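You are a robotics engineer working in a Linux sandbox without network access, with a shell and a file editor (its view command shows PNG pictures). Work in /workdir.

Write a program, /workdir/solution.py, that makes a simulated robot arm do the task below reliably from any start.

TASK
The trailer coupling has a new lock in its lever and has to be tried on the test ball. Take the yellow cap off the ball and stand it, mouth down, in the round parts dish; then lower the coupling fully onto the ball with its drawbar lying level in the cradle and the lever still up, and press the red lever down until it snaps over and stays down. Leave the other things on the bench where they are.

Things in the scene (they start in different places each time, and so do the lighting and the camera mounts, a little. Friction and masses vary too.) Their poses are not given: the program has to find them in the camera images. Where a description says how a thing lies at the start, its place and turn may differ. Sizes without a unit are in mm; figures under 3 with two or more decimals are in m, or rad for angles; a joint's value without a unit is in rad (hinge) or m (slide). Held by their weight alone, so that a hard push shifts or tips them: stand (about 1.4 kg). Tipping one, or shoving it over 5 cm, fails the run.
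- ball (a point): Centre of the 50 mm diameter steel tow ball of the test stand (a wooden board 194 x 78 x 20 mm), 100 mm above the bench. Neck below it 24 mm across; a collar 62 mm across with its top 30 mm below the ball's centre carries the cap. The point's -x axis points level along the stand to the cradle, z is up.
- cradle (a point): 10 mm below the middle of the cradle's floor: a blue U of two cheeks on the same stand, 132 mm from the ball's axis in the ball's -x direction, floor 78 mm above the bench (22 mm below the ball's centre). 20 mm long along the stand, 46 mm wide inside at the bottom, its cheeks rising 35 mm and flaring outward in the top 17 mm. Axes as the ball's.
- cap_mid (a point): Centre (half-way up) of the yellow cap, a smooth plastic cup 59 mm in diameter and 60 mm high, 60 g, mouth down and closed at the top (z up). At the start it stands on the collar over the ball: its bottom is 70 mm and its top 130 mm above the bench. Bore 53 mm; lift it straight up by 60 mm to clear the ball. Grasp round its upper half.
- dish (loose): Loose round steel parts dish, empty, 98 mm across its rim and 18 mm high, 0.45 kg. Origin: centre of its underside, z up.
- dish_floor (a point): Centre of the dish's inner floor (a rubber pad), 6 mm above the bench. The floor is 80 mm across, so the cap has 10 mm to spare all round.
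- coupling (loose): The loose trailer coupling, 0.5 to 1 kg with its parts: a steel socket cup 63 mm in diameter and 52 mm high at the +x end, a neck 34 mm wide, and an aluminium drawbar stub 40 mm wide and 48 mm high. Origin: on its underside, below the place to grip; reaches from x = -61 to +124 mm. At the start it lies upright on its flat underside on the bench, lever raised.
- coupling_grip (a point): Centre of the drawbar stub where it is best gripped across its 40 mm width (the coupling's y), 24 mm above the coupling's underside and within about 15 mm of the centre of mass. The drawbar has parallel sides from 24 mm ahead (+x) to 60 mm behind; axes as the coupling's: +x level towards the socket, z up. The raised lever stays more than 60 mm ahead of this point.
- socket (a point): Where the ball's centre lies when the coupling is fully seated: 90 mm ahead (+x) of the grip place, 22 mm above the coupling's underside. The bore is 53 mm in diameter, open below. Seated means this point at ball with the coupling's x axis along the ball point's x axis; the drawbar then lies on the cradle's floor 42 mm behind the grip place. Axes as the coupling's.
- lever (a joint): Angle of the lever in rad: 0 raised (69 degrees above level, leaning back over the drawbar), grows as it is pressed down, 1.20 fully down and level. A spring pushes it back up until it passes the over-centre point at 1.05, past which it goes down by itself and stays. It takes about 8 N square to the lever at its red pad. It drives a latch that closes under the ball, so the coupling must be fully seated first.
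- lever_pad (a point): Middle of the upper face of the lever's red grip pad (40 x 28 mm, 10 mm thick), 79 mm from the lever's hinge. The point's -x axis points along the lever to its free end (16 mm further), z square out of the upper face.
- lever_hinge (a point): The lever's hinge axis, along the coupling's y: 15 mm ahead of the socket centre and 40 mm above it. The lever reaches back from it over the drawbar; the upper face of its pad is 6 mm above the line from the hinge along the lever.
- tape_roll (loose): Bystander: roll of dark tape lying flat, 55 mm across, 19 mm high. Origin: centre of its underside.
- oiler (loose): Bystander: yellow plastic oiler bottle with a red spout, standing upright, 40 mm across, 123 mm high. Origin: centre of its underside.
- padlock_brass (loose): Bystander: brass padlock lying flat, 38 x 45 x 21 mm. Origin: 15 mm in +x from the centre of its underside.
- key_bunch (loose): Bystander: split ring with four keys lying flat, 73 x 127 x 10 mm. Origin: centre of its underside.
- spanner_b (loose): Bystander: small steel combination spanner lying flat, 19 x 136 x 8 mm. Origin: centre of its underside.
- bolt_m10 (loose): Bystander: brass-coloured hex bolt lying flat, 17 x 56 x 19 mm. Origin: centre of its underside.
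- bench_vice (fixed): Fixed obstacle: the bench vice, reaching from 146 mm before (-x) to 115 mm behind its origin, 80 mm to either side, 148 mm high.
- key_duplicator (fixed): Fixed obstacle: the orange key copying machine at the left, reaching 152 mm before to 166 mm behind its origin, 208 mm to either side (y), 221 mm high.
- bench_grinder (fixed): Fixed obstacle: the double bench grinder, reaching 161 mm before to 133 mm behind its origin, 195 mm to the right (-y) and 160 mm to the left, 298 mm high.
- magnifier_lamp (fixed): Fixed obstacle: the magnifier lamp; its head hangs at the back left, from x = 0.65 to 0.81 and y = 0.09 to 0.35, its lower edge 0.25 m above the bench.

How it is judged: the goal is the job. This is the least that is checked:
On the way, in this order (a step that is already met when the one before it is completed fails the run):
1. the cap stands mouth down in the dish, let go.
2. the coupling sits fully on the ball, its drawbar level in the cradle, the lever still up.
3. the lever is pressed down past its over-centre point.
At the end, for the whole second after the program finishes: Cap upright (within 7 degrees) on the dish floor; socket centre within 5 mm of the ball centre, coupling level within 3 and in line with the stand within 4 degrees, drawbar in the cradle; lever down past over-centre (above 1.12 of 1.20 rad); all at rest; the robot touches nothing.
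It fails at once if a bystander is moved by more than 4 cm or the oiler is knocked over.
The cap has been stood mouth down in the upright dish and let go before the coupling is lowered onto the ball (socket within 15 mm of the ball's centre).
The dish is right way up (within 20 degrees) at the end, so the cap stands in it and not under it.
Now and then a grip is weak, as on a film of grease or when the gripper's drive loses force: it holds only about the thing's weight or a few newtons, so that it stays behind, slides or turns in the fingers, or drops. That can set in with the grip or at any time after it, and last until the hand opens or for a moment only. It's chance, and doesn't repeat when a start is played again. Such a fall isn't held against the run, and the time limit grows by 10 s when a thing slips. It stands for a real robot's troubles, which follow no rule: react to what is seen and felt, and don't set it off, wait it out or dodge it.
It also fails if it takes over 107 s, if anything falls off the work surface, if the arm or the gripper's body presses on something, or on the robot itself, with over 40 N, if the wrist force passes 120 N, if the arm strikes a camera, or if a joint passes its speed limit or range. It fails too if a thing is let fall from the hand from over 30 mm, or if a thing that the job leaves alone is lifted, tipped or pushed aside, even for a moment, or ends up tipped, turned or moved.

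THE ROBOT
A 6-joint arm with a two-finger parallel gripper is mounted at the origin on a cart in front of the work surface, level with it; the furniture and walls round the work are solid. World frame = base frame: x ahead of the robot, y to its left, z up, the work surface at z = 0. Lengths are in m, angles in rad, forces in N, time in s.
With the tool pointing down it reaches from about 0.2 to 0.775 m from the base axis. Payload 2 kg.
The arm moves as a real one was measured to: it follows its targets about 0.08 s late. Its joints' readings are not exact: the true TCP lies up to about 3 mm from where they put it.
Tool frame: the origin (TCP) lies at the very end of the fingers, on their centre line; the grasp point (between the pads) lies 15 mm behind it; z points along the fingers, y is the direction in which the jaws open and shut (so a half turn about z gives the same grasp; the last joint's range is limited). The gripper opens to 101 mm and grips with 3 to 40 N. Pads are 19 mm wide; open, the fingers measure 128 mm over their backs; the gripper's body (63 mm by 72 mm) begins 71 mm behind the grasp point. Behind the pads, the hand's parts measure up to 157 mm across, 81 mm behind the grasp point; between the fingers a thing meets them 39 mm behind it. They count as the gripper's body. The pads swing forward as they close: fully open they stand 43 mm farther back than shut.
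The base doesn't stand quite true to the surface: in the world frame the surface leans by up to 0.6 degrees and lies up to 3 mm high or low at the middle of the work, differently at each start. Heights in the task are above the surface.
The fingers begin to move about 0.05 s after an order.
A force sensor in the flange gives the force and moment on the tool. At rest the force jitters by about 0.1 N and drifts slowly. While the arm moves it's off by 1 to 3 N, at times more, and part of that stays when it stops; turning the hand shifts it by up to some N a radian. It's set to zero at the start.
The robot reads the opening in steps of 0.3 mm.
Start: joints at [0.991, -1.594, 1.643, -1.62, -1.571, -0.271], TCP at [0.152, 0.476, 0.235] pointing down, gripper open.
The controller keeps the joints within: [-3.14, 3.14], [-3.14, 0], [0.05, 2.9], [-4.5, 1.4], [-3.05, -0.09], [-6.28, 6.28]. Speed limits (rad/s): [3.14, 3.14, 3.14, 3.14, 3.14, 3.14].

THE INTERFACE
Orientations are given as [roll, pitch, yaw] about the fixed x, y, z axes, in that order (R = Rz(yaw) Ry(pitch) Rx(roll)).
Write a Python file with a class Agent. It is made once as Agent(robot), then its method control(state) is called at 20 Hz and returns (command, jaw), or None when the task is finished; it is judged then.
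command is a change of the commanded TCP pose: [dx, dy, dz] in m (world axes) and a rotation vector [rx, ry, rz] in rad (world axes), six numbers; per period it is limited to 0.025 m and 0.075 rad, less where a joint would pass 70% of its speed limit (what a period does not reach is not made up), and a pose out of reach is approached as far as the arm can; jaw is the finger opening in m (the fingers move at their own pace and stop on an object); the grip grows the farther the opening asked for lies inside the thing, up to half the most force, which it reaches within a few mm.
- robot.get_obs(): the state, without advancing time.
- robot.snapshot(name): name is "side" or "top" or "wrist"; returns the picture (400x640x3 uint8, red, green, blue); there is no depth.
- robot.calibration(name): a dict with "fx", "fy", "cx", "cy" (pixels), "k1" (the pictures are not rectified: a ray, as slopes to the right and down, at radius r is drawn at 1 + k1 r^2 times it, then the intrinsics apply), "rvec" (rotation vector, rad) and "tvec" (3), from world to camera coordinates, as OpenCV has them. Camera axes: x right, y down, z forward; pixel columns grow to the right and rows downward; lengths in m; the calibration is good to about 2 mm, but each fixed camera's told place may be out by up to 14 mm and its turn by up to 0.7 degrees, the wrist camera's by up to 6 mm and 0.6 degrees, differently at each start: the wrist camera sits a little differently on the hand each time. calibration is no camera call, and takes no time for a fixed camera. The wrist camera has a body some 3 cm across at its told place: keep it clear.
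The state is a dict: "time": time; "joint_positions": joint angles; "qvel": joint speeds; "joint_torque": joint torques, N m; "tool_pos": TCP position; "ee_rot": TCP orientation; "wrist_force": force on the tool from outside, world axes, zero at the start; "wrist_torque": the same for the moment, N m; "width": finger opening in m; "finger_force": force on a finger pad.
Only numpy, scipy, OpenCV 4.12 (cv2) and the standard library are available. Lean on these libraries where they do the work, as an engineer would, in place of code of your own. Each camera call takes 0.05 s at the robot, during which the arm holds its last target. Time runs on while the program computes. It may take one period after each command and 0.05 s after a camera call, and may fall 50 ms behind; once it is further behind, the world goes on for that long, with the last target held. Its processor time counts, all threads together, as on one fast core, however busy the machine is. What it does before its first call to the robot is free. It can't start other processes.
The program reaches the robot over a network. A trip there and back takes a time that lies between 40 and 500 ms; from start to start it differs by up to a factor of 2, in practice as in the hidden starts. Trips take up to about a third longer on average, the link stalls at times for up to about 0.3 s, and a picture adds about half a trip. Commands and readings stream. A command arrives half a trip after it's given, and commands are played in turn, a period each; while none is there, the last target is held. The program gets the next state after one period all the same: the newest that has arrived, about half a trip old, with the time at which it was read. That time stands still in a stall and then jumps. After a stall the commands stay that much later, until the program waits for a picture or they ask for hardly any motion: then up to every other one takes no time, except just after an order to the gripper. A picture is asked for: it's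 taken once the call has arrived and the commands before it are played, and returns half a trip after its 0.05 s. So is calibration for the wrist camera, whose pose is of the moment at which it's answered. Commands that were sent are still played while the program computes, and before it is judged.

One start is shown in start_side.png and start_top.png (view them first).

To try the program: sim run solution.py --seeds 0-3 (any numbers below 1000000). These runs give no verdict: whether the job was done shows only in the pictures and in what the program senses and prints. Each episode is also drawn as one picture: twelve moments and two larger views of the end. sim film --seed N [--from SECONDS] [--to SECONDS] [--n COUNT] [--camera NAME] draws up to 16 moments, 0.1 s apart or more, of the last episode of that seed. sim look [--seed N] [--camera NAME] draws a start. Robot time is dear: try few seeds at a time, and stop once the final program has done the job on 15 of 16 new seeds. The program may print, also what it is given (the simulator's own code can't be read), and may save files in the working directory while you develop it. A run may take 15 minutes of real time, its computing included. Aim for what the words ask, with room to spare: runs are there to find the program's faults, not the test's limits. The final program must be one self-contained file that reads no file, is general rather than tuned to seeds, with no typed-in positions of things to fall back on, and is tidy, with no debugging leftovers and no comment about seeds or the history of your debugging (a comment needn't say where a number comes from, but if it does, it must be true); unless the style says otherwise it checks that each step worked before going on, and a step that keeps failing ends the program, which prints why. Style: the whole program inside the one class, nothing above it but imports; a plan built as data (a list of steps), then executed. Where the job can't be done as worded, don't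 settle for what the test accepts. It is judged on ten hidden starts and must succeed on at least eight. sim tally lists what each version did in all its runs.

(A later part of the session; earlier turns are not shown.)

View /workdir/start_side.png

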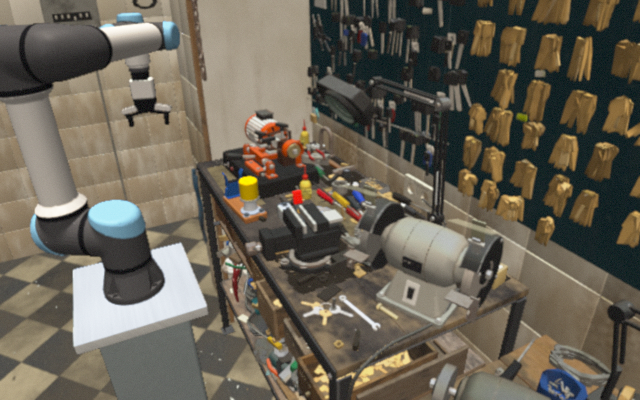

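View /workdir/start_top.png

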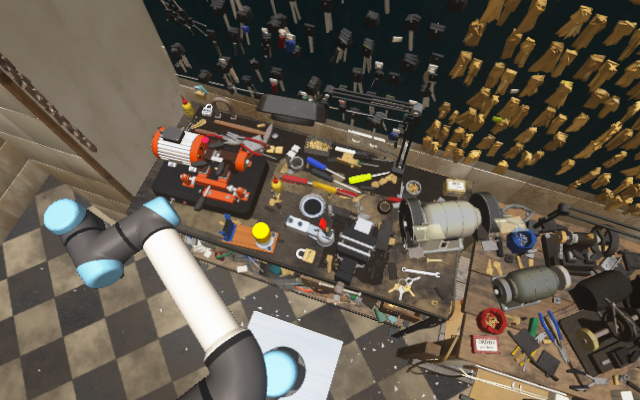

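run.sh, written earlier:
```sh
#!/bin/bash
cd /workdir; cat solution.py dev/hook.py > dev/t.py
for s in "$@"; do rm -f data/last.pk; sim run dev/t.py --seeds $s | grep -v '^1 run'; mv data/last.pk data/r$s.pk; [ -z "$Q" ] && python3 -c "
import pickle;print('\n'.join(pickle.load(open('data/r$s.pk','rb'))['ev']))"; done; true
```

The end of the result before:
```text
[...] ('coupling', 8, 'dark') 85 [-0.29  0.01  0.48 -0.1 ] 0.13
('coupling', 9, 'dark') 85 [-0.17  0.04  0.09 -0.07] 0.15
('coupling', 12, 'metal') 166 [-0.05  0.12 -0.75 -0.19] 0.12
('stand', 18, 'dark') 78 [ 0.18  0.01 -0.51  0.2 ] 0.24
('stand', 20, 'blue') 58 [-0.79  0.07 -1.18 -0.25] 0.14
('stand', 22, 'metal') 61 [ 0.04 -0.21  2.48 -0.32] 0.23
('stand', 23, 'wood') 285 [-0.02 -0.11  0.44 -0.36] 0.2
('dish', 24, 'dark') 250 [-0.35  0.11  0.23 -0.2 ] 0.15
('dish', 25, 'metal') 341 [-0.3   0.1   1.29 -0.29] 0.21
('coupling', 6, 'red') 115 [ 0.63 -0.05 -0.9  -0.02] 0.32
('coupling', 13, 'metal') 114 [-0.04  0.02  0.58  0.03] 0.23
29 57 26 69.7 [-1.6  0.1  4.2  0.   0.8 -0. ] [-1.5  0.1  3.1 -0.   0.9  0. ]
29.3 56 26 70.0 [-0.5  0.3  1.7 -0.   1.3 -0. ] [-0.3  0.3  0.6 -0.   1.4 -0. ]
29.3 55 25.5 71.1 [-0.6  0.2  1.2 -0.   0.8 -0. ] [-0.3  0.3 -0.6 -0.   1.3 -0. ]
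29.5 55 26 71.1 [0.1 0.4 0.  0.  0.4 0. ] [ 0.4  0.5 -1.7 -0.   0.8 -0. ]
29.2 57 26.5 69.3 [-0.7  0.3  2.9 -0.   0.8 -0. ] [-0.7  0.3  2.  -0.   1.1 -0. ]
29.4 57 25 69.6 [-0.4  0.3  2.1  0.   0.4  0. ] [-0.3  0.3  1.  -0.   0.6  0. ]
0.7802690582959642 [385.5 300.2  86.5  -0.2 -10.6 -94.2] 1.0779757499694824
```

```bash
cd /workdir; cat > dev/ed.py <<'E'
s=open('/workdir/solution.py').read()
def rep(a,b):
    global s
    assert s.count(a)==1,(s.count(a),a); s=s.replace(a,b)
def repl(a,b,new):
    global s
    i=s.index(a);j=s.index(b,i);s=s[:i]+new+s[j:]
def save(): open('/workdir/solution.py','w').write(s)
E
PYTHONPATH=dev python3 - <<'E'
from ed import *
rep('(29, 0), (29, 57), (26, 60)','(29.4, 0), (29.4, 56), (25.5, 60)')
rep('''        if not self.poses:
''','''        first_try = not self.poses
        if first_try:
''')
rep('''            self.poses[name] = self.match(name, views, self.SEARCH_AREA)[1]
''','''            area = self.point(name)[:2] + [[-0.05], [0.05]] if first_try else self.SEARCH_AREA
            self.poses[name] = self.match(name, views, area)[1]
''')
rep('(0, 0, 150), (180, 40, 255)','(0, 0, 135), (180, 40, 255)')
save()
E
python3 dev/lay.py | awk '{print $NF}' | tr -d ']' | sort -n | head -8 | tr '\n' ' '; dev/run.sh 0 1
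```

```text
seed 0: ran (49.57 s, 1.24 s of it while the program computed)
  peaks (forces smoothed over 0.04 s; joint_speed as a share of its limit): {'wrist_N': 31.69, 'joint_speed': 0.53}
  printed:
    Done after 48.1 s.
seed 0 drawn, picture: /workdir/pics/film_6_0.png
0.1 == survey
0.4   match stand 0.65 [393.0, 200.0, 0.0, 0.0, 0.0, -92.0]
0.4   match coupling 0.83 [495.0, 116.0, 0.0, 0.0, 0.0, -72.0]
0.4   match dish 0.87 [594.0, 128.0, 0.0, 0.0, 0.0, 0.0]
7.6   match stand 0.66 [382.0, 201.0, 0.0, 0.0, 0.0, -92.0]
7.6   match coupling 0.87 [487.0, 120.0, 0.0, 0.0, 0.0, -68.0]
7.6   match dish 0.75 [589.0, 126.0, 0.0, 0.0, 0.0, 0.0]
7.6   fit stand 0.85 [376.9, 201.3, 2.2, 0.0, 0.1, -94.2] d [-0.1, -5.1, 2.2, 0.0, 0.1, -2.2]
7.6   fit coupling 0.94 [483.4, 119.5, 2.6, 0.1, 0.1, -69.9] d [-0.9, -3.6, 2.6, 0.1, 0.1, -1.9]
7.6   fit dish 0.91 [585.2, 130.0, 1.0, 0.0, 0.1, -0.0] d [-3.8, 4.0, 1.0, 0.0, 0.1, -0.0]
7.6   fit cap 0.89 [376.7, 201.0, 72.6, -0.0, 0.0, -97.2] d [0.2, -5.3, 2.6, -0.0, 0.0, -5.2]
7.6   mount [-3.2, -3.1, 2.4, 0.2, 0.5, 0.2]
7.6 == find cap
10.9   fit cap 0.93 [376.9, 200.9, 72.0, 0.0, -0.0, -104.1] d [0.0, 0.2, -0.6, 0.0, -0.0, -6.9]
10.9 == pick cap
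14.8   fit cap 0.96 [377.0, 201.0, 168.9, -0.1, 0.6, -104.1] d [-0.3, 0.3, 1.3, -0.0, 0.7, -0.0]
14.8 == place cap
17.3   fit cap 0.82 [585.4, 130.1, 167.1, -0.0, -0.0, -14.1] d [0.3, 0.2, -0.9, 0.0, -0.0, -0.0]
18.9   fit cap 0.99 [585.0, 129.9, 31.4, -0.0, 0.5, -14.1] d [-0.1, -0.1, -0.5, -0.0, 0.5, -0.0]
22.3 == check cap
23.2   fit cap 0.93 [585.5, 129.6, 6.9, 0.0, -0.0, -12.9] d [0.4, -0.3, -0.1, 0.0, -0.0, 1.2]
23.2   fit dish 0.95 [585.3, 130.0, 0.9, 0.0, 0.1, -0.8] d [0.2, 0.0, -0.1, 0.0, 0.0, -0.8]
23.2 == find coupling
25.5   fit coupling 0.92 [483.3, 119.9, 2.8, 0.1, 0.1, -69.9] d [-0.4, 0.1, 0.2, 0.0, 0.0, -0.0]
25.5 == find stand
26.9   fit stand 0.88 [376.9, 201.1, 2.2, 0.0, 0.0, -94.2] d [0.2, -0.0, -0.1, -0.0, -0.0, 0.0]
26.9 == pick coupling
31.8   fit coupling 0.94 [482.8, 119.4, 17.0, -0.2, -0.1, -69.9] d [0.5, 0.1, -0.1, -0.2, -0.3, 0.0]
31.8 == seat coupling
34.6   fit coupling 0.94 [383.1, 290.4, 140.6, -0.2, -0.1, -94.2] d [0.2, -0.0, -0.1, -0.1, -0.1, 0.0]
39.7   fit coupling 0.96 [383.8, 290.5, 81.1, 0.1, -0.3, -94.2] d [0.3, -0.0, 0.0, -0.1, -0.4, 0.0]
40.6 == check seat
41.5   fit coupling 0.89 [383.9, 290.9, 81.1, 0.0, -0.2, -94.3] d [-0.2, 0.3, 0.9, 0.0, -0.2, -0.1]
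41.5   fit stand 0.95 [377.2, 201.1, 2.0, 0.0, 0.0, -94.5] d [-0.1, 0.3, -0.2, -0.0, -0.0, -0.3]
41.5 == press lever
47.2 == check lever
48.1   fit coupling 0.94 [383.8, 290.4, 79.8, 0.0, -0.5, -94.3] d [0.5, -0.1, -1.3, -0.0, -0.3, 0.0]
48.1   fit stand 0.93 [377.2, 201.0, 1.9, -0.0, 0.0, -94.4] d [0.1, -0.0, -0.1, -0.0, -0.0, 0.1]
seed 1: ran (49.63 s, 0.75 s of it while the program computed)
  peaks (forces smoothed over 0.04 s; joint_speed as a share of its limit): {'wrist_N': 28.41, 'joint_speed': 0.56}
  printed:
    Done after 48.2 s.
seed 1 drawn, picture: /workdir/pics/film_7_1.png
0.1 == survey
0.4   match stand 0.59 [381.0, 230.0, 0.0, 0.0, 0.0, -80.0]
0.4   match coupling 0.84 [549.0, 182.0, 0.0, 0.0, 0.0, -84.0]
0.4   match dish 0.73 [651.0, -127.0, 0.0, 0.0, 0.0, 0.0]
8.3   match stand 0.75 [379.0, 210.0, 0.0, 0.0, 0.0, -84.0]
8.3   match coupling 0.77 [562.0, 162.0, 0.0, 0.0, 0.0, -84.0]
8.3   match dish 0.77 [670.0, -150.0, 0.0, 0.0, 0.0, 0.0]
8.3   fit stand 0.84 [381.8, 211.7, 0.5, 0.0, 0.0, -83.5] d [-1.4, 3.0, 0.5, 0.0, 0.0, 0.5]
8.3   fit coupling 0.85 [562.1, 170.0, -0.4, -0.2, -0.0, -84.9] d [-7.9, 0.9, -0.4, -0.2, -0.0, -0.9]
8.3   fit dish 0.79 [664.1, -143.1, -1.9, 0.0, 0.1, -1.3] d [-5.9, 6.9, -1.9, 0.0, 0.1, -1.3]
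8.3   fit cap 0.89 [382.7, 211.8, 70.6, -0.1, -0.0, -96.4] d [-1.4, 3.9, 0.6, -0.1, -0.0, -12.4]
8.3   mount [3.5, -2.0, 1.7, 0.2, 0.2, 0.2]
8.3 == find cap
11.0   fit cap 0.94 [383.0, 211.7, 70.1, -0.1, -0.0, -99.2] d [0.1, 0.3, -0.4, -0.0, -0.0, -2.8]
11.0 == pick cap
15.0   fit cap 0.94 [382.8, 211.7, 169.4, -0.1, -0.5, -99.2] d [-0.0, -0.0, 1.7, -0.0, -0.5, -0.0]
15.0 == place cap
17.8   fit cap 0.99 [664.1, -143.2, 167.3, -0.0, 0.0, -99.2] d [0.1, -0.0, -0.6, -0.0, 0.0, -0.0]
19.4   fit cap 0.93 [664.1, -143.1, 28.6, -0.0, 0.1, -99.2] d [0.0, -0.0, -0.4, -0.0, 0.0, 0.0]
22.8 == check cap
24.1   fit cap 0.94 [665.1, -144.3, 4.0, -0.0, -0.0, -97.9] d [1.0, 1.1, -0.1, -0.0, -0.0, 1.3]
24.1   fit dish 0.92 [664.7, -143.3, -2.1, 0.0, 0.1, -0.8] d [0.6, -0.2, -0.2, 0.0, 0.0, 0.5]
24.1 == find coupling
25.6   fit coupling 0.8 [562.1, 170.1, -0.3, -0.2, -0.0, -85.0] d [-0.1, 0.0, 0.1, -0.0, -0.0, -0.1]
25.6 == find stand
27.1   fit stand 0.88 [382.0, 211.4, 0.3, 0.0, -0.1, -83.5] d [0.3, 0.2, -0.2, -0.0, -0.1, 0.0]
27.1 == pick coupling
31.7   fit coupling 0.83 [561.6, 168.5, 13.4, -0.4, -1.1, -85.0] d [1.6, 0.3, -0.4, -0.1, -1.1, 0.0]
31.7 == seat coupling
34.4   fit coupling 0.86 [371.3, 300.0, 138.3, -0.2, -0.7, -83.5] d [0.7, -0.0, -0.1, -0.1, -0.6, -0.0]
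39.6   fit coupling 0.85 [372.3, 299.9, 78.4, 0.1, -2.0, -83.5] d [1.2, -0.1, 0.3, -0.1, -1.9, -0.0]
40.6 == check seat
41.7   fit coupling 0.91 [372.1, 301.9, 78.8, -0.7, -0.5, -83.7] d [-0.9, 0.4, 0.6, -0.7, -0.4, -0.3]
41.7   fit stand 0.93 [381.4, 212.0, 0.0, -0.0, -0.1, -83.7] d [-0.7, -0.6, -0.2, -0.0, -0.0, -0.2]
41.7 == press lever
47.3 == check lever
48.2   fit coupling 0.91 [371.9, 301.1, 77.2, -1.1, -1.0, -83.6] d [0.7, -0.2, -1.6, -0.4, -0.4, 0.1]
48.2   fit stand 0.89 [381.3, 212.0, -0.2, -0.0, -0.1, -83.7] d [-0.0, -0.1, -0.2, -0.0, -0.0, -0.0]
Traceback (most recent call last):
  File "/workdir/dev/lay.py", line 12, in <module>
    sc,P=a.match(n,[v],a.SEARCH_AREA,0,[0] if n=='dish' else np.arange(-np.pi,np.pi,np.pi/40));p=show(P);out+=[p[0]+21,p[1]+3,p[5],round(sc*100)]
         ~~~~~~~^^^^^^^^^^^^^^^^^^^^^^^^^^^^^^^^^^^^^^^^^^^^^^^^^^^^^^^^^^^^^^^^^^^^^^^^^^^^^^
TypeError: Agent.match() takes from 4 to 5 positional arguments but 6 were given
```

```bash
cd /workdir; sed -i 's/,0,\[0\] if n==.dish. else np.arange(-np.pi,np.pi,np.pi\/40))/)/' dev/lay.py; python3 dev/lay.py > lay.txt; tr -d '[]' < lay.txt | awk '{print $5,$1}' | sort -n | head -4; tr -d '[]' < lay.txt | awk '{print $13,$1,$10,$11}' | sort -n | head -8;  python3 dev/tr.py 1 34.4 47.5 4; python3 dev/vw.py 1
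```

View /workdir/m.png

```text
57 26
59 12
60 1
60 21
39 38 603 5
40 25 606 11
40 48 591 5
44 11 588 2
44 12 594 8
47 36 564 -16
54 33 594 17
54 47 603 44
34.49 seat cou [371.0 302.2 144.9] tz 139.7 F [ 1.3  1.2 -8.6] M [ 2.2  1.2 -2.8] w 39.5/26 ff 21.2
34.69 seat cou [371.1 302.4 143.6] tz 137.8 F [ 1.0  1.1 -7.0] M [ 1.2  2.5 -0.4] w 39.5/26 ff 21.2
34.89 seat cou [370.8 302.8 137.0] tz 137.8 F [ 1.5  1.2 -8.6] M [-1.4  0.1 -1.6] w 39.5/26 ff 21.2
35.09 seat cou [370.9 302.9 137.0] tz 131.8 F [ 1.4  1.4 -8.3] M [-1.4  1.3 -0.5] w 39.5/26 ff 21.1
35.29 seat cou [370.9 302.9 133.8] tz 125.8 F [ 1.1  1.3 -8.8] M [-3.1  3.5 -1.4] w 39.5/26 ff 21.2
35.50 seat cou [370.9 302.9 127.6] tz 119.8 F [ 1.5  0.8 -8.1] M [-0.2 -0.5 -1.1] w 39.5/26 ff 21.2
35.69 seat cou [370.8 302.9 121.8] tz 113.8 F [ 1.5  1.5 -7.8] M [-1.6  0.0 -2.1] w 39.5/26 ff 21.2
35.89 seat cou [371.2 302.6 116.0] tz 107.8 F [ 3.0 -1.9 -5.8] M [-122.3  -79.5   12.2] w 39.5/26 ff 21.4
36.09 seat cou [371.2 302.5 110.0] tz 101.8 F [ 2.9 -1.4 -8.1] M [-111.6  -69.8   12.4] w 39.5/26 ff 21.3
36.29 seat cou [371.2 302.5 103.9] tz 95.8 F [ 3.1 -0.5 -7.4] M [-90.9 -64.6  10.8] w 39.5/26 ff 21.2
36.50 seat cou [371.1 302.6  97.7] tz 89.8 F [ 3.1 -0.6 -8.5] M [-68.8 -54.9   9.6] w 39.5/26 ff 21.2
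36.69 seat cou [371.1 302.7  91.9] tz 89.8 F [ 2.7 -0.9 -7.2] M [-53.7 -48.0   7.0] w 39.5/26 ff 21.2
36.89 seat cou [371.0 302.7  89.1] tz 89.8 F [ 2.4 -0.3 -8.1] M [-49.9 -43.4   7.1] w 39.5/26 ff 21.2
37.09 seat cou [371.0 302.7  89.1] tz 89.4 F [ 2.6 -0.7 -7.8] M [-50.6 -42.6   7.5] w 39.5/26 ff 21.2
37.29 seat cou [371.0 302.7  89.1] tz 87.8 F [ 2.4 -0.3 -7.8] M [-50.9 -38.2   7.5] w 39.5/26 ff 21.2
37.49 seat cou [371.0 302.7  87.9] tz 86.2 F [ 2.7  0.1 -8.2] M [-44.4 -38.1   7.8] w 39.5/26 ff 21.2
37.70 seat cou [371.1 302.7  86.4] tz 84.7 F [ 1.7  0.2 -4.1] M [-70.5 -22.1   0.1] w 39.5/26 ff 21.6
37.89 seat cou [371.3 302.8  85.2] tz 83.5 F [0.9 0.8 3.2] M [-64.1  14.4  10.5] w 39.5/26 ff 22.4
38.09 seat cou [371.8 303.2  84.8] tz 83.5 F [-7.3 -3.4 27.6] M [-178.0  311.9   35.2] w 39.5/26 ff 24.9
38.29 seat cou [371.9 303.2  84.8] tz 83.5 F [-6.7 -3.1 27.0] M [-169.2  301.8   26.8] w 39.5/26 ff 25.0
38.49 seat cou [371.9 303.2  84.8] tz 83.5 F [-6.8 -3.1 26.9] M [-168.5  300.2   26.7] w 39.5/26 ff 25.0
38.69 seat cou [371.9 303.2  84.8] tz 83.5 F [-6.8 -3.2 26.8] M [-167.6  300.3   27.2] w 39.5/26 ff 25.0
38.89 seat cou [371.9 303.2  84.8] tz 83.5 F [-6.7 -3.2 27.0] M [-168.2  300.4   27.5] w 39.5/26 ff 25.0
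39.09 seat cou [371.9 303.2  84.8] tz 83.5 F [-6.8 -3.0 27.1] M [-167.6  301.3   27.9] w 39.5/26 ff 25.0
39.29 seat cou [371.9 303.2  84.8] tz 83.5 F [-6.9 -3.1 26.8] M [-168.5  301.7   26.3] w 39.5/26 ff 25.0
39.79 seat cou [371.9 303.2  84.8] tz 83.5 F [-6.6 -3.0 27.0] M [-169.1  300.6   26.5] w 39.5/55 ff 25.0
39.98 seat cou [371.4 303.1  83.6] tz 85.7 F [1.1 1.4 0.7] M [-2.8  0.6 -1.8] w 55.4/55 ff 0.0
40.18 seat cou [371.4 303.1  83.5] tz 132.2 F [1.2 1.2 0.6] M [-3.5 -1.2 -2.3] w 55.4/55 ff 0.0
40.38 seat cou [371.0 302.9  88.6] tz 195.7 F [ 1.3  1.6 -1.2] M [-3.3  0.3 -2.5] w 55.4/55 ff 0.0
40.59 check se [371.5 303.1 140.6] tz 215.9 F [ 1.4  0.8 -2.0] M [-3.3 -0.9  0.3] w 55.4/101 ff 0.0
40.78 check se [371.9 303.3 198.7] tz 227.3 F [1.4 2.8 2.2] M [-5.9 -1.8 -1.5] w 55.4/101 ff 0.0
40.98 check se [372.0 298.7 217.0] tz 228.2 F [0.9 2.5 0.6] M [13.1  6.2 -2.9] w 65.9/101 ff 0.0
41.17 check se [374.6 277.5 227.1] tz 228.2 F [2.1 0.7 0.5] M [-15.5  -1.6  -2.9] w 88.9/101 ff 0.0
41.76 press le [374.8 274.9 228.2] tz 228.7 F [1.0 2.0 0.5] M [ 1.8 -0.9 -0.8] w 100.8/0 ff 0.0
41.96 press le [374.8 274.8 228.2] tz 239.5 F [0.8 2.7 0.4] M [11.4  2.7 -0.7] w 98.3/0 ff 0.0
42.15 press le [377.5 255.0 233.5] tz 247.4 F [0.9 2.8 0.8] M [15.3  0.2 -3.6] w 79.8/0 ff 0.0
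42.36 press le [383.7 212.2 245.6] tz 229.3 F [ 2.1 -0.1  0.7] M [-28.9  -5.1  -0.9] w 47.1/0 ff 0.0
42.57 press le [384.8 205.2 237.4] tz 227.4 F [1.1 2.6 1.2] M [ 2.5 -2.3 -0.6] w 18.5/0 ff 0.0
42.75 press le [384.4 205.2 227.4] tz 227.4 F [1.1 1.0 0.1] M [ 2.0 -1.6 -1.8] w 0.0/0 ff 0.0
42.96 press le [384.6 205.3 227.4] tz 226.2 F [0.9 0.8 0.1] M [ 0.8 -0.6 -0.9] w -0.0/0 ff 0.0
43.16 press le [384.4 207.2 226.9] tz 224.2 F [0.9 1.0 0.6] M [ 1.0 -2.7 -2.9] w -0.0/0 ff 0.0
43.36 press le [383.7 212.5 225.2] tz 221.9 F [1.1 1.1 0.7] M [ 1.7 -1.7 -0.6] w -0.0/0 ff 0.0
43.56 press le [383.3 217.6 223.3] tz 219.3 F [ 0.7 -1.3  4.5] M [-77.2   6.7  -0.3] w 0.0/0 ff 1.9
43.76 press le [382.8 222.9 221.0] tz 216.3 F [ 0.5 -1.4  7.3] M [-65.6  22.7  -0.7] w 0.0/0 ff 2.5
43.96 press le [382.3 227.9 218.2] tz 213.0 F [ 0.3 -0.7  9.1] M [-55.7  32.6   0.1] w 0.0/0 ff 2.9
44.16 press le [381.8 232.8 215.2] tz 209.4 F [ 0.6 -0.8 10.0] M [-44.6  36.6  -1.0] w 0.0/0 ff 3.3
44.36 press le [381.2 237.4 211.8] tz 205.6 F [ 0.0 -0.1 10.9] M [-25.9  41.6  -1.5] w 0.0/0 ff 3.6
44.56 press le [380.8 241.8 208.2] tz 201.5 F [ 0.6  0.1 11.3] M [-6.6 43.6 -0.7] w 0.0/0 ff 3.8
44.76 press le [380.3 245.9 204.2] tz 197.1 F [-0.3  1.4 11.3] M [24.8 48.6 -0.3] w 0.0/0 ff 3.9
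44.96 press le [379.8 249.7 200.0] tz 192.6 F [ 0.2  1.9 11.6] M [48.7 51.6 -0.9] w 0.0/0 ff 3.9
45.16 press le [379.3 253.2 195.5] tz 187.8 F [-0.1  2.8 12.3] M [70.7 51.6  0.2] w 0.0/0 ff 3.8
45.36 press le [378.9 256.3 190.8] tz 182.9 F [ 0.1  4.3 11.1] M [100.9  57.6  -1.9] w 0.0/0 ff 3.6
45.55 press le [378.5 259.0 186.1] tz 177.8 F [-0.1  3.7  9.6] M [104.9  53.1  -1.1] w 0.0/0 ff 3.3
45.77 press le [378.1 261.6 180.6] tz 172.7 F [-0.1  3.2  7.9] M [96.1 44.8 -1.6] w 0.0/0 ff 2.8
45.95 press le [377.8 263.4 175.8] tz 167.4 F [0.2 3.9 6.8] M [100.6  35.8  -1.2] w 0.0/0 ff 2.3
46.16 press le [377.5 265.1 170.2] tz 162.1 F [0.7 3.2 5.0] M [80.7 19.3 -1.7] w 0.0/0 ff 1.6
46.36 press le [377.2 266.3 164.8] tz 156.7 F [1.4 2.7 2.7] M [54.8  4.9 -2.7] w 0.0/0 ff 0.9
46.56 press le [377.0 267.1 159.3] tz 152.7 F [1.3 1.2 1.0] M [12.3 -8.4 -4.3] w -0.0/0 ff 0.2
46.76 press le [376.8 267.6 153.8] tz 152.7 F [1.6 1.3 0.2] M [ 2.5 -1.2 -2.3] w -0.0/0 ff 0.0
46.96 press le [376.8 267.7 152.6] tz 161.8 F [1.4 1.4 0.7] M [ 2.3 -0.6 -2.7] w -0.0/0 ff 0.0
47.16 press le [376.6 267.7 153.5] tz 205.9 F [ 1.3  1.6 -1.0] M [ 3.3 -2.7 -1.1] w -0.0/0 ff 0.0
47.36 check le [376.8 267.7 185.7] tz 219.8 F [0.7 1.4 1.0] M [-0.4 -0.4 -1.6] w -0.0/101 ff 0.0
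```

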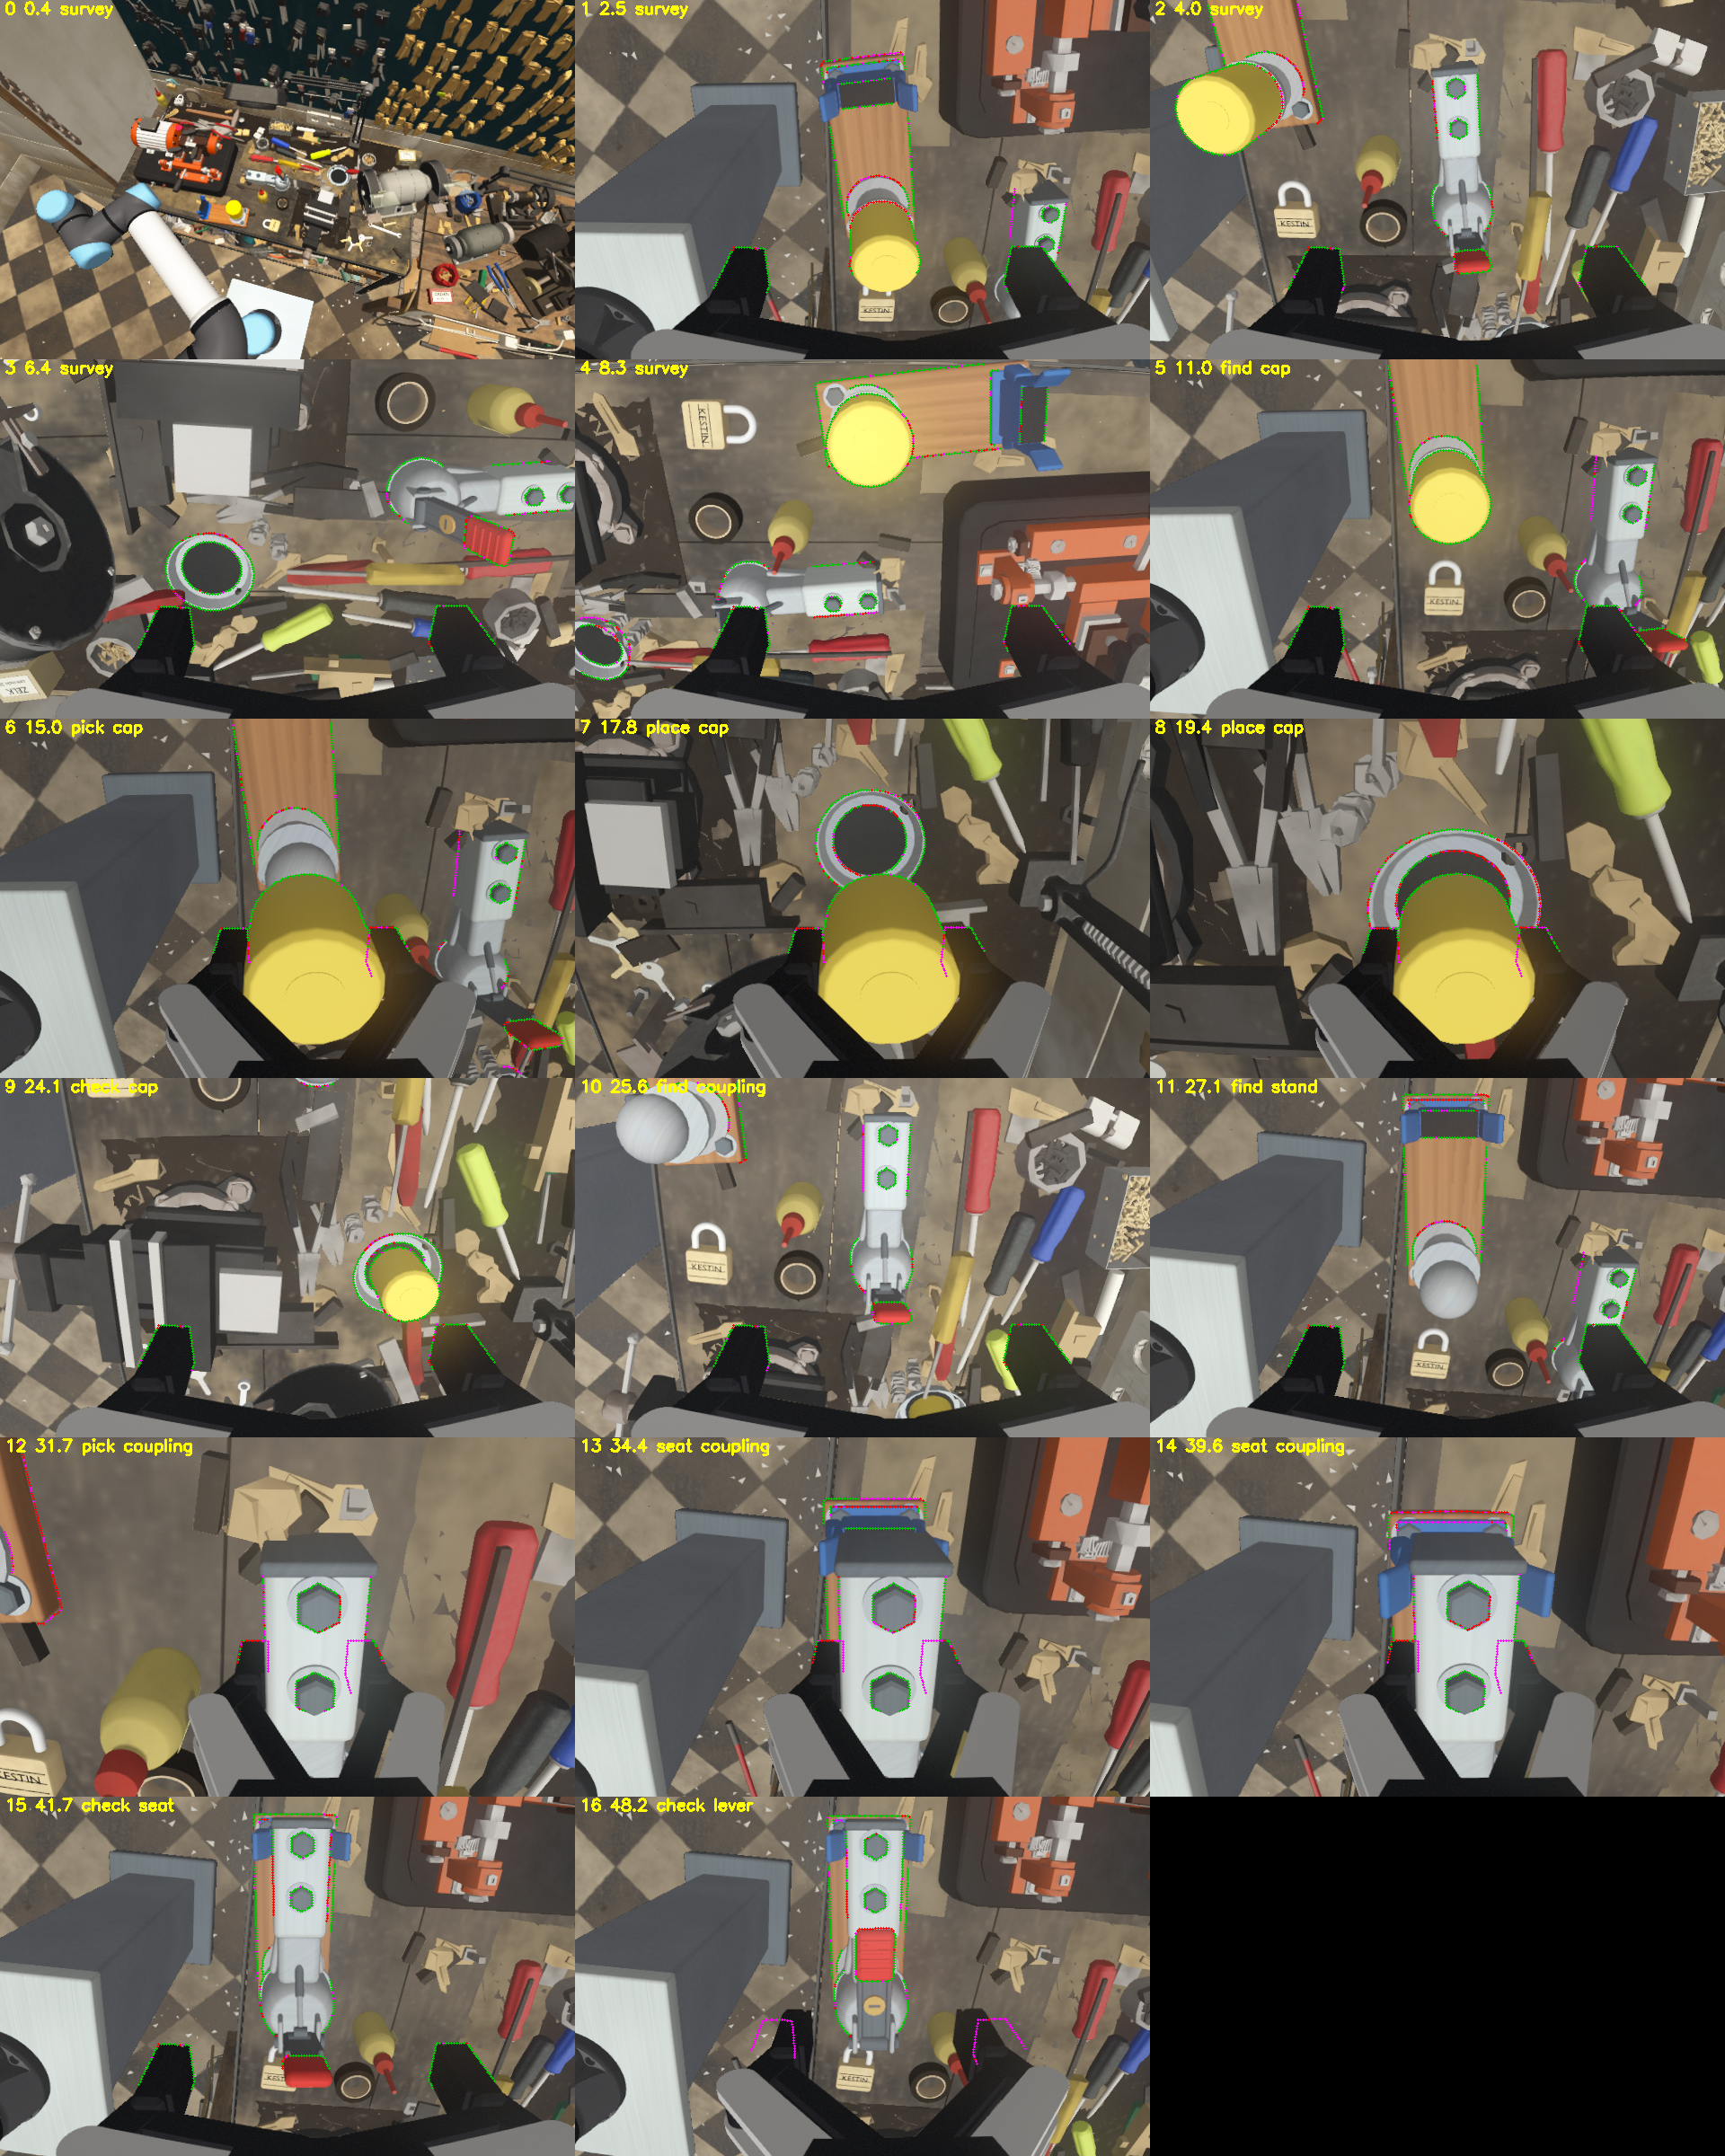

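```bash
cd /workdir; PYTHONPATH=dev python3 - <<'E'
from ed import *
repl('    def check_hold','    def inspect_coupling','''    def check_hold(self, max_turn, max_slide=0.025):
        """Measure how the held thing lies in the fingers, and allow for it if it has moved."""
        yield from self.settle()
        view = self.snapshot("wrist")
        self.require_grip()
        name, first = self.grip.name, self.grip.first_pose
        pivot = self.pose((0, 0, -self.pad_depth(self.grip.width)))
        guesses = [view.base @ pivot @ self.pose((0, 0, slide), pitch=turn) @ np.linalg.inv(pivot) @ first
                   for slide in (0, 0.012) for turn in (0, 0.2, -0.2, 0.4, -0.4)]
        quality = self.fit_best(name, [view], guesses, self.IN_HAND)
        measured = np.linalg.inv(view.base) @ self.poses[name]
        change = np.linalg.inv(first) @ measured
        turn, slide = self.tilt(change), np.linalg.norm(change[:3, 3])
        self.require(quality > self.GOOD_FIT and turn < max_turn and slide < max_slide, f"the {name} has slipped in the fingers")
        self.grip.pose = measured if turn > 0.045 or slide > 0.003 else first

''')
rep('''    def rise(self):
        yield from self.move(self.raised(self.target, max(0.0, self.TRAVEL_HEIGHT - self.target[2, 3])))
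''','''    def rise(self, height=TRAVEL_HEIGHT):
        yield from self.move(self.raised(self.target, max(0.0, height - self.target[2, 3])))
''')
rep('''        yield from self.rise()
        yield from self.move(self.raised(goal, max(0.02, self.TRAVEL_HEIGHT - goal[2, 3])))
''','''        height = max(self.TRAVEL_HEIGHT, goal[2, 3] + 0.025)
        yield from self.rise(height)
        yield from self.move(self.raised(goal, height - goal[2, 3]))
''')
rep('''        yield from self.settle()
        yield from self.rise()
''','''        yield from self.settle()
        self.jaw = self.FULL_OPEN
        yield from self.rise()
''')
rep('''self.grip.first_pose
        yield from self.release()
''','''self.grip.first_pose
        yield from self.release()
        yield from self.rise(self.TRAVEL_HEIGHT + 0.03)
''')
rep('speed=0.008)','speed=0.006)')
rep('(seat), 0.005)','(seat), 0.004)')
rep('(goal), 0.007)','(goal), 0.006)')
save()
E
cat > dev/sum.py <<'E'
import pickle,sys,re,numpy as np
for s in sys.argv[1:]:
    d=pickle.load(open(f'data/r{s}.pk','rb'));q={}
    for e in d['ev']:
        w=e.split()
        if w[1]=='fit': q.setdefault(w[2],[]).append(float(w[3]))
    pk={};prev=None
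    for n,st,T,j in d['L']:
        if n!=prev: f0=st['wrist_force'];prev=n
        pk[n]=max(pk.get(n,0),np.linalg.norm(st['wrist_force']-f0))
    P=d['F'][-1][2];r=np.linalg.inv(P['stand'])@P['coupling']
    print(s,'minq',{k:min(v) for k,v in q.items()},'socket',((r@[.09,0,.022,1])[:3]*1e3-[0,0,100]).round(1),'rot',np.degrees([r[2,1],-r[2,0],r[1,0]]).round(1),'cap',round(np.linalg.norm((P['cap']-P['dish'])[:2,3])*1e3,1),'F',{k:int(v) for k,v in pk.items() if v>11})
E
Q=1 dev/run.sh 41 38 17 19 24 3; python3 dev/sum.py 41 38 17 19 24 3
```

```text
seed 41: ran (50.15 s, 0.9 s of it while the program computed)
  peaks (forces smoothed over 0.04 s; joint_speed as a share of its limit): {'wrist_N': 22.83, 'joint_speed': 0.53}
  printed:
    Done after 48.7 s.
seed 41 drawn, picture: /workdir/pics/film_8_41.png
seed 38: ran (72.71 s, 1.83 s of it while the program computed)
  peaks (forces smoothed over 0.04 s; joint_speed as a share of its limit): {'wrist_N': 26.62, 'joint_speed': 0.5}
  printed:
    18.8 s: 'place cap' failed: the cap has slipped in the fingers
    45.0 s: 'pick coupling' failed: the coupling has slipped in the fingers
    Done after 71.2 s.
seed 38 drawn, picture: /workdir/pics/film_9_38.png
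seed 17: ran (44.15 s, 0.79 s of it while the program computed)
  peaks (forces smoothed over 0.04 s; joint_speed as a share of its limit): {'wrist_N': 11.34, 'joint_speed': 0.53}
  printed:
    Done after 42.8 s.
seed 17 drawn, picture: /workdir/pics/film_10_17.png
seed 19: ran (45.73 s, 0.74 s of it while the program computed)
  peaks (forces smoothed over 0.04 s; joint_speed as a share of its limit): {'wrist_N': 11.14, 'joint_speed': 0.51}
  printed:
    Done after 44.4 s.
seed 19 drawn, picture: /workdir/pics/film_11_19.png
seed 24: ran (46.02 s, 0.84 s of it while the program computed)
  peaks (forces smoothed over 0.04 s; joint_speed as a share of its limit): {'wrist_N': 14.03, 'joint_speed': 0.5}
  printed:
    Done after 44.7 s.
seed 24 drawn, picture: /workdir/pics/film_12_24.png
seed 3: ran (46.98 s, 0.98 s of it while the program computed)
  peaks (forces smoothed over 0.04 s; joint_speed as a share of its limit): {'wrist_N': 14.99, 'joint_speed': 0.58}
  printed:
    Done after 45.6 s.
seed 3 drawn, picture: /workdir/pics/film_13_3.png
41 minq {'stand': 0.83, 'coupling': 0.83, 'dish': 0.78, 'cap': 0.88} socket [ 1.  -0.2  0.7] rot [-0.3 -1.6  0.1] cap 1.4 F {'place cap': 17, 'seat coupling': 30, 'press lever': 12}
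38 minq {'stand': 0.81, 'coupling': 0.84, 'dish': 0.57, 'cap': 0.09} socket [ 0.5 -0.   1. ] rot [ 0.1 -1.   0.3] cap 0.7 F {'pick cap': 15, 'place cap': 29, 'seat coupling': 30, 'press lever': 11}
17 minq {'stand': 0.84, 'coupling': 0.86, 'dish': 0.86, 'cap': 0.84} socket [ 0.8 -0.1 -0.1] rot [-0.1 -0.5  0.3] cap 0.7 F {'place cap': 13, 'seat coupling': 19, 'press lever': 11}
19 minq {'stand': 0.79, 'coupling': 0.78, 'dish': 0.72, 'cap': 0.9} socket [ 0.4 -0.5 -0.7] rot [ 0.3 -0.4  0. ] cap 0.4 F {'place cap': 11, 'seat coupling': 19, 'press lever': 11}
24 minq {'stand': 0.73, 'coupling': 0.86, 'dish': 0.84, 'cap': 0.81} socket [ 1.1 -0.2  0.2] rot [ 0.1 -0.6  0.2] cap 0.6 F {'place cap': 12, 'seat coupling': 21, 'press lever': 11}
3 minq {'stand': 0.84, 'coupling': 0.78, 'dish': 0.9, 'cap': 0.88} socket [ 0.7 -0.6  0.4] rot [ 0.3 -0.9 -0. ] cap 0.2 F {'seat coupling': 22, 'press lever': 11}
```

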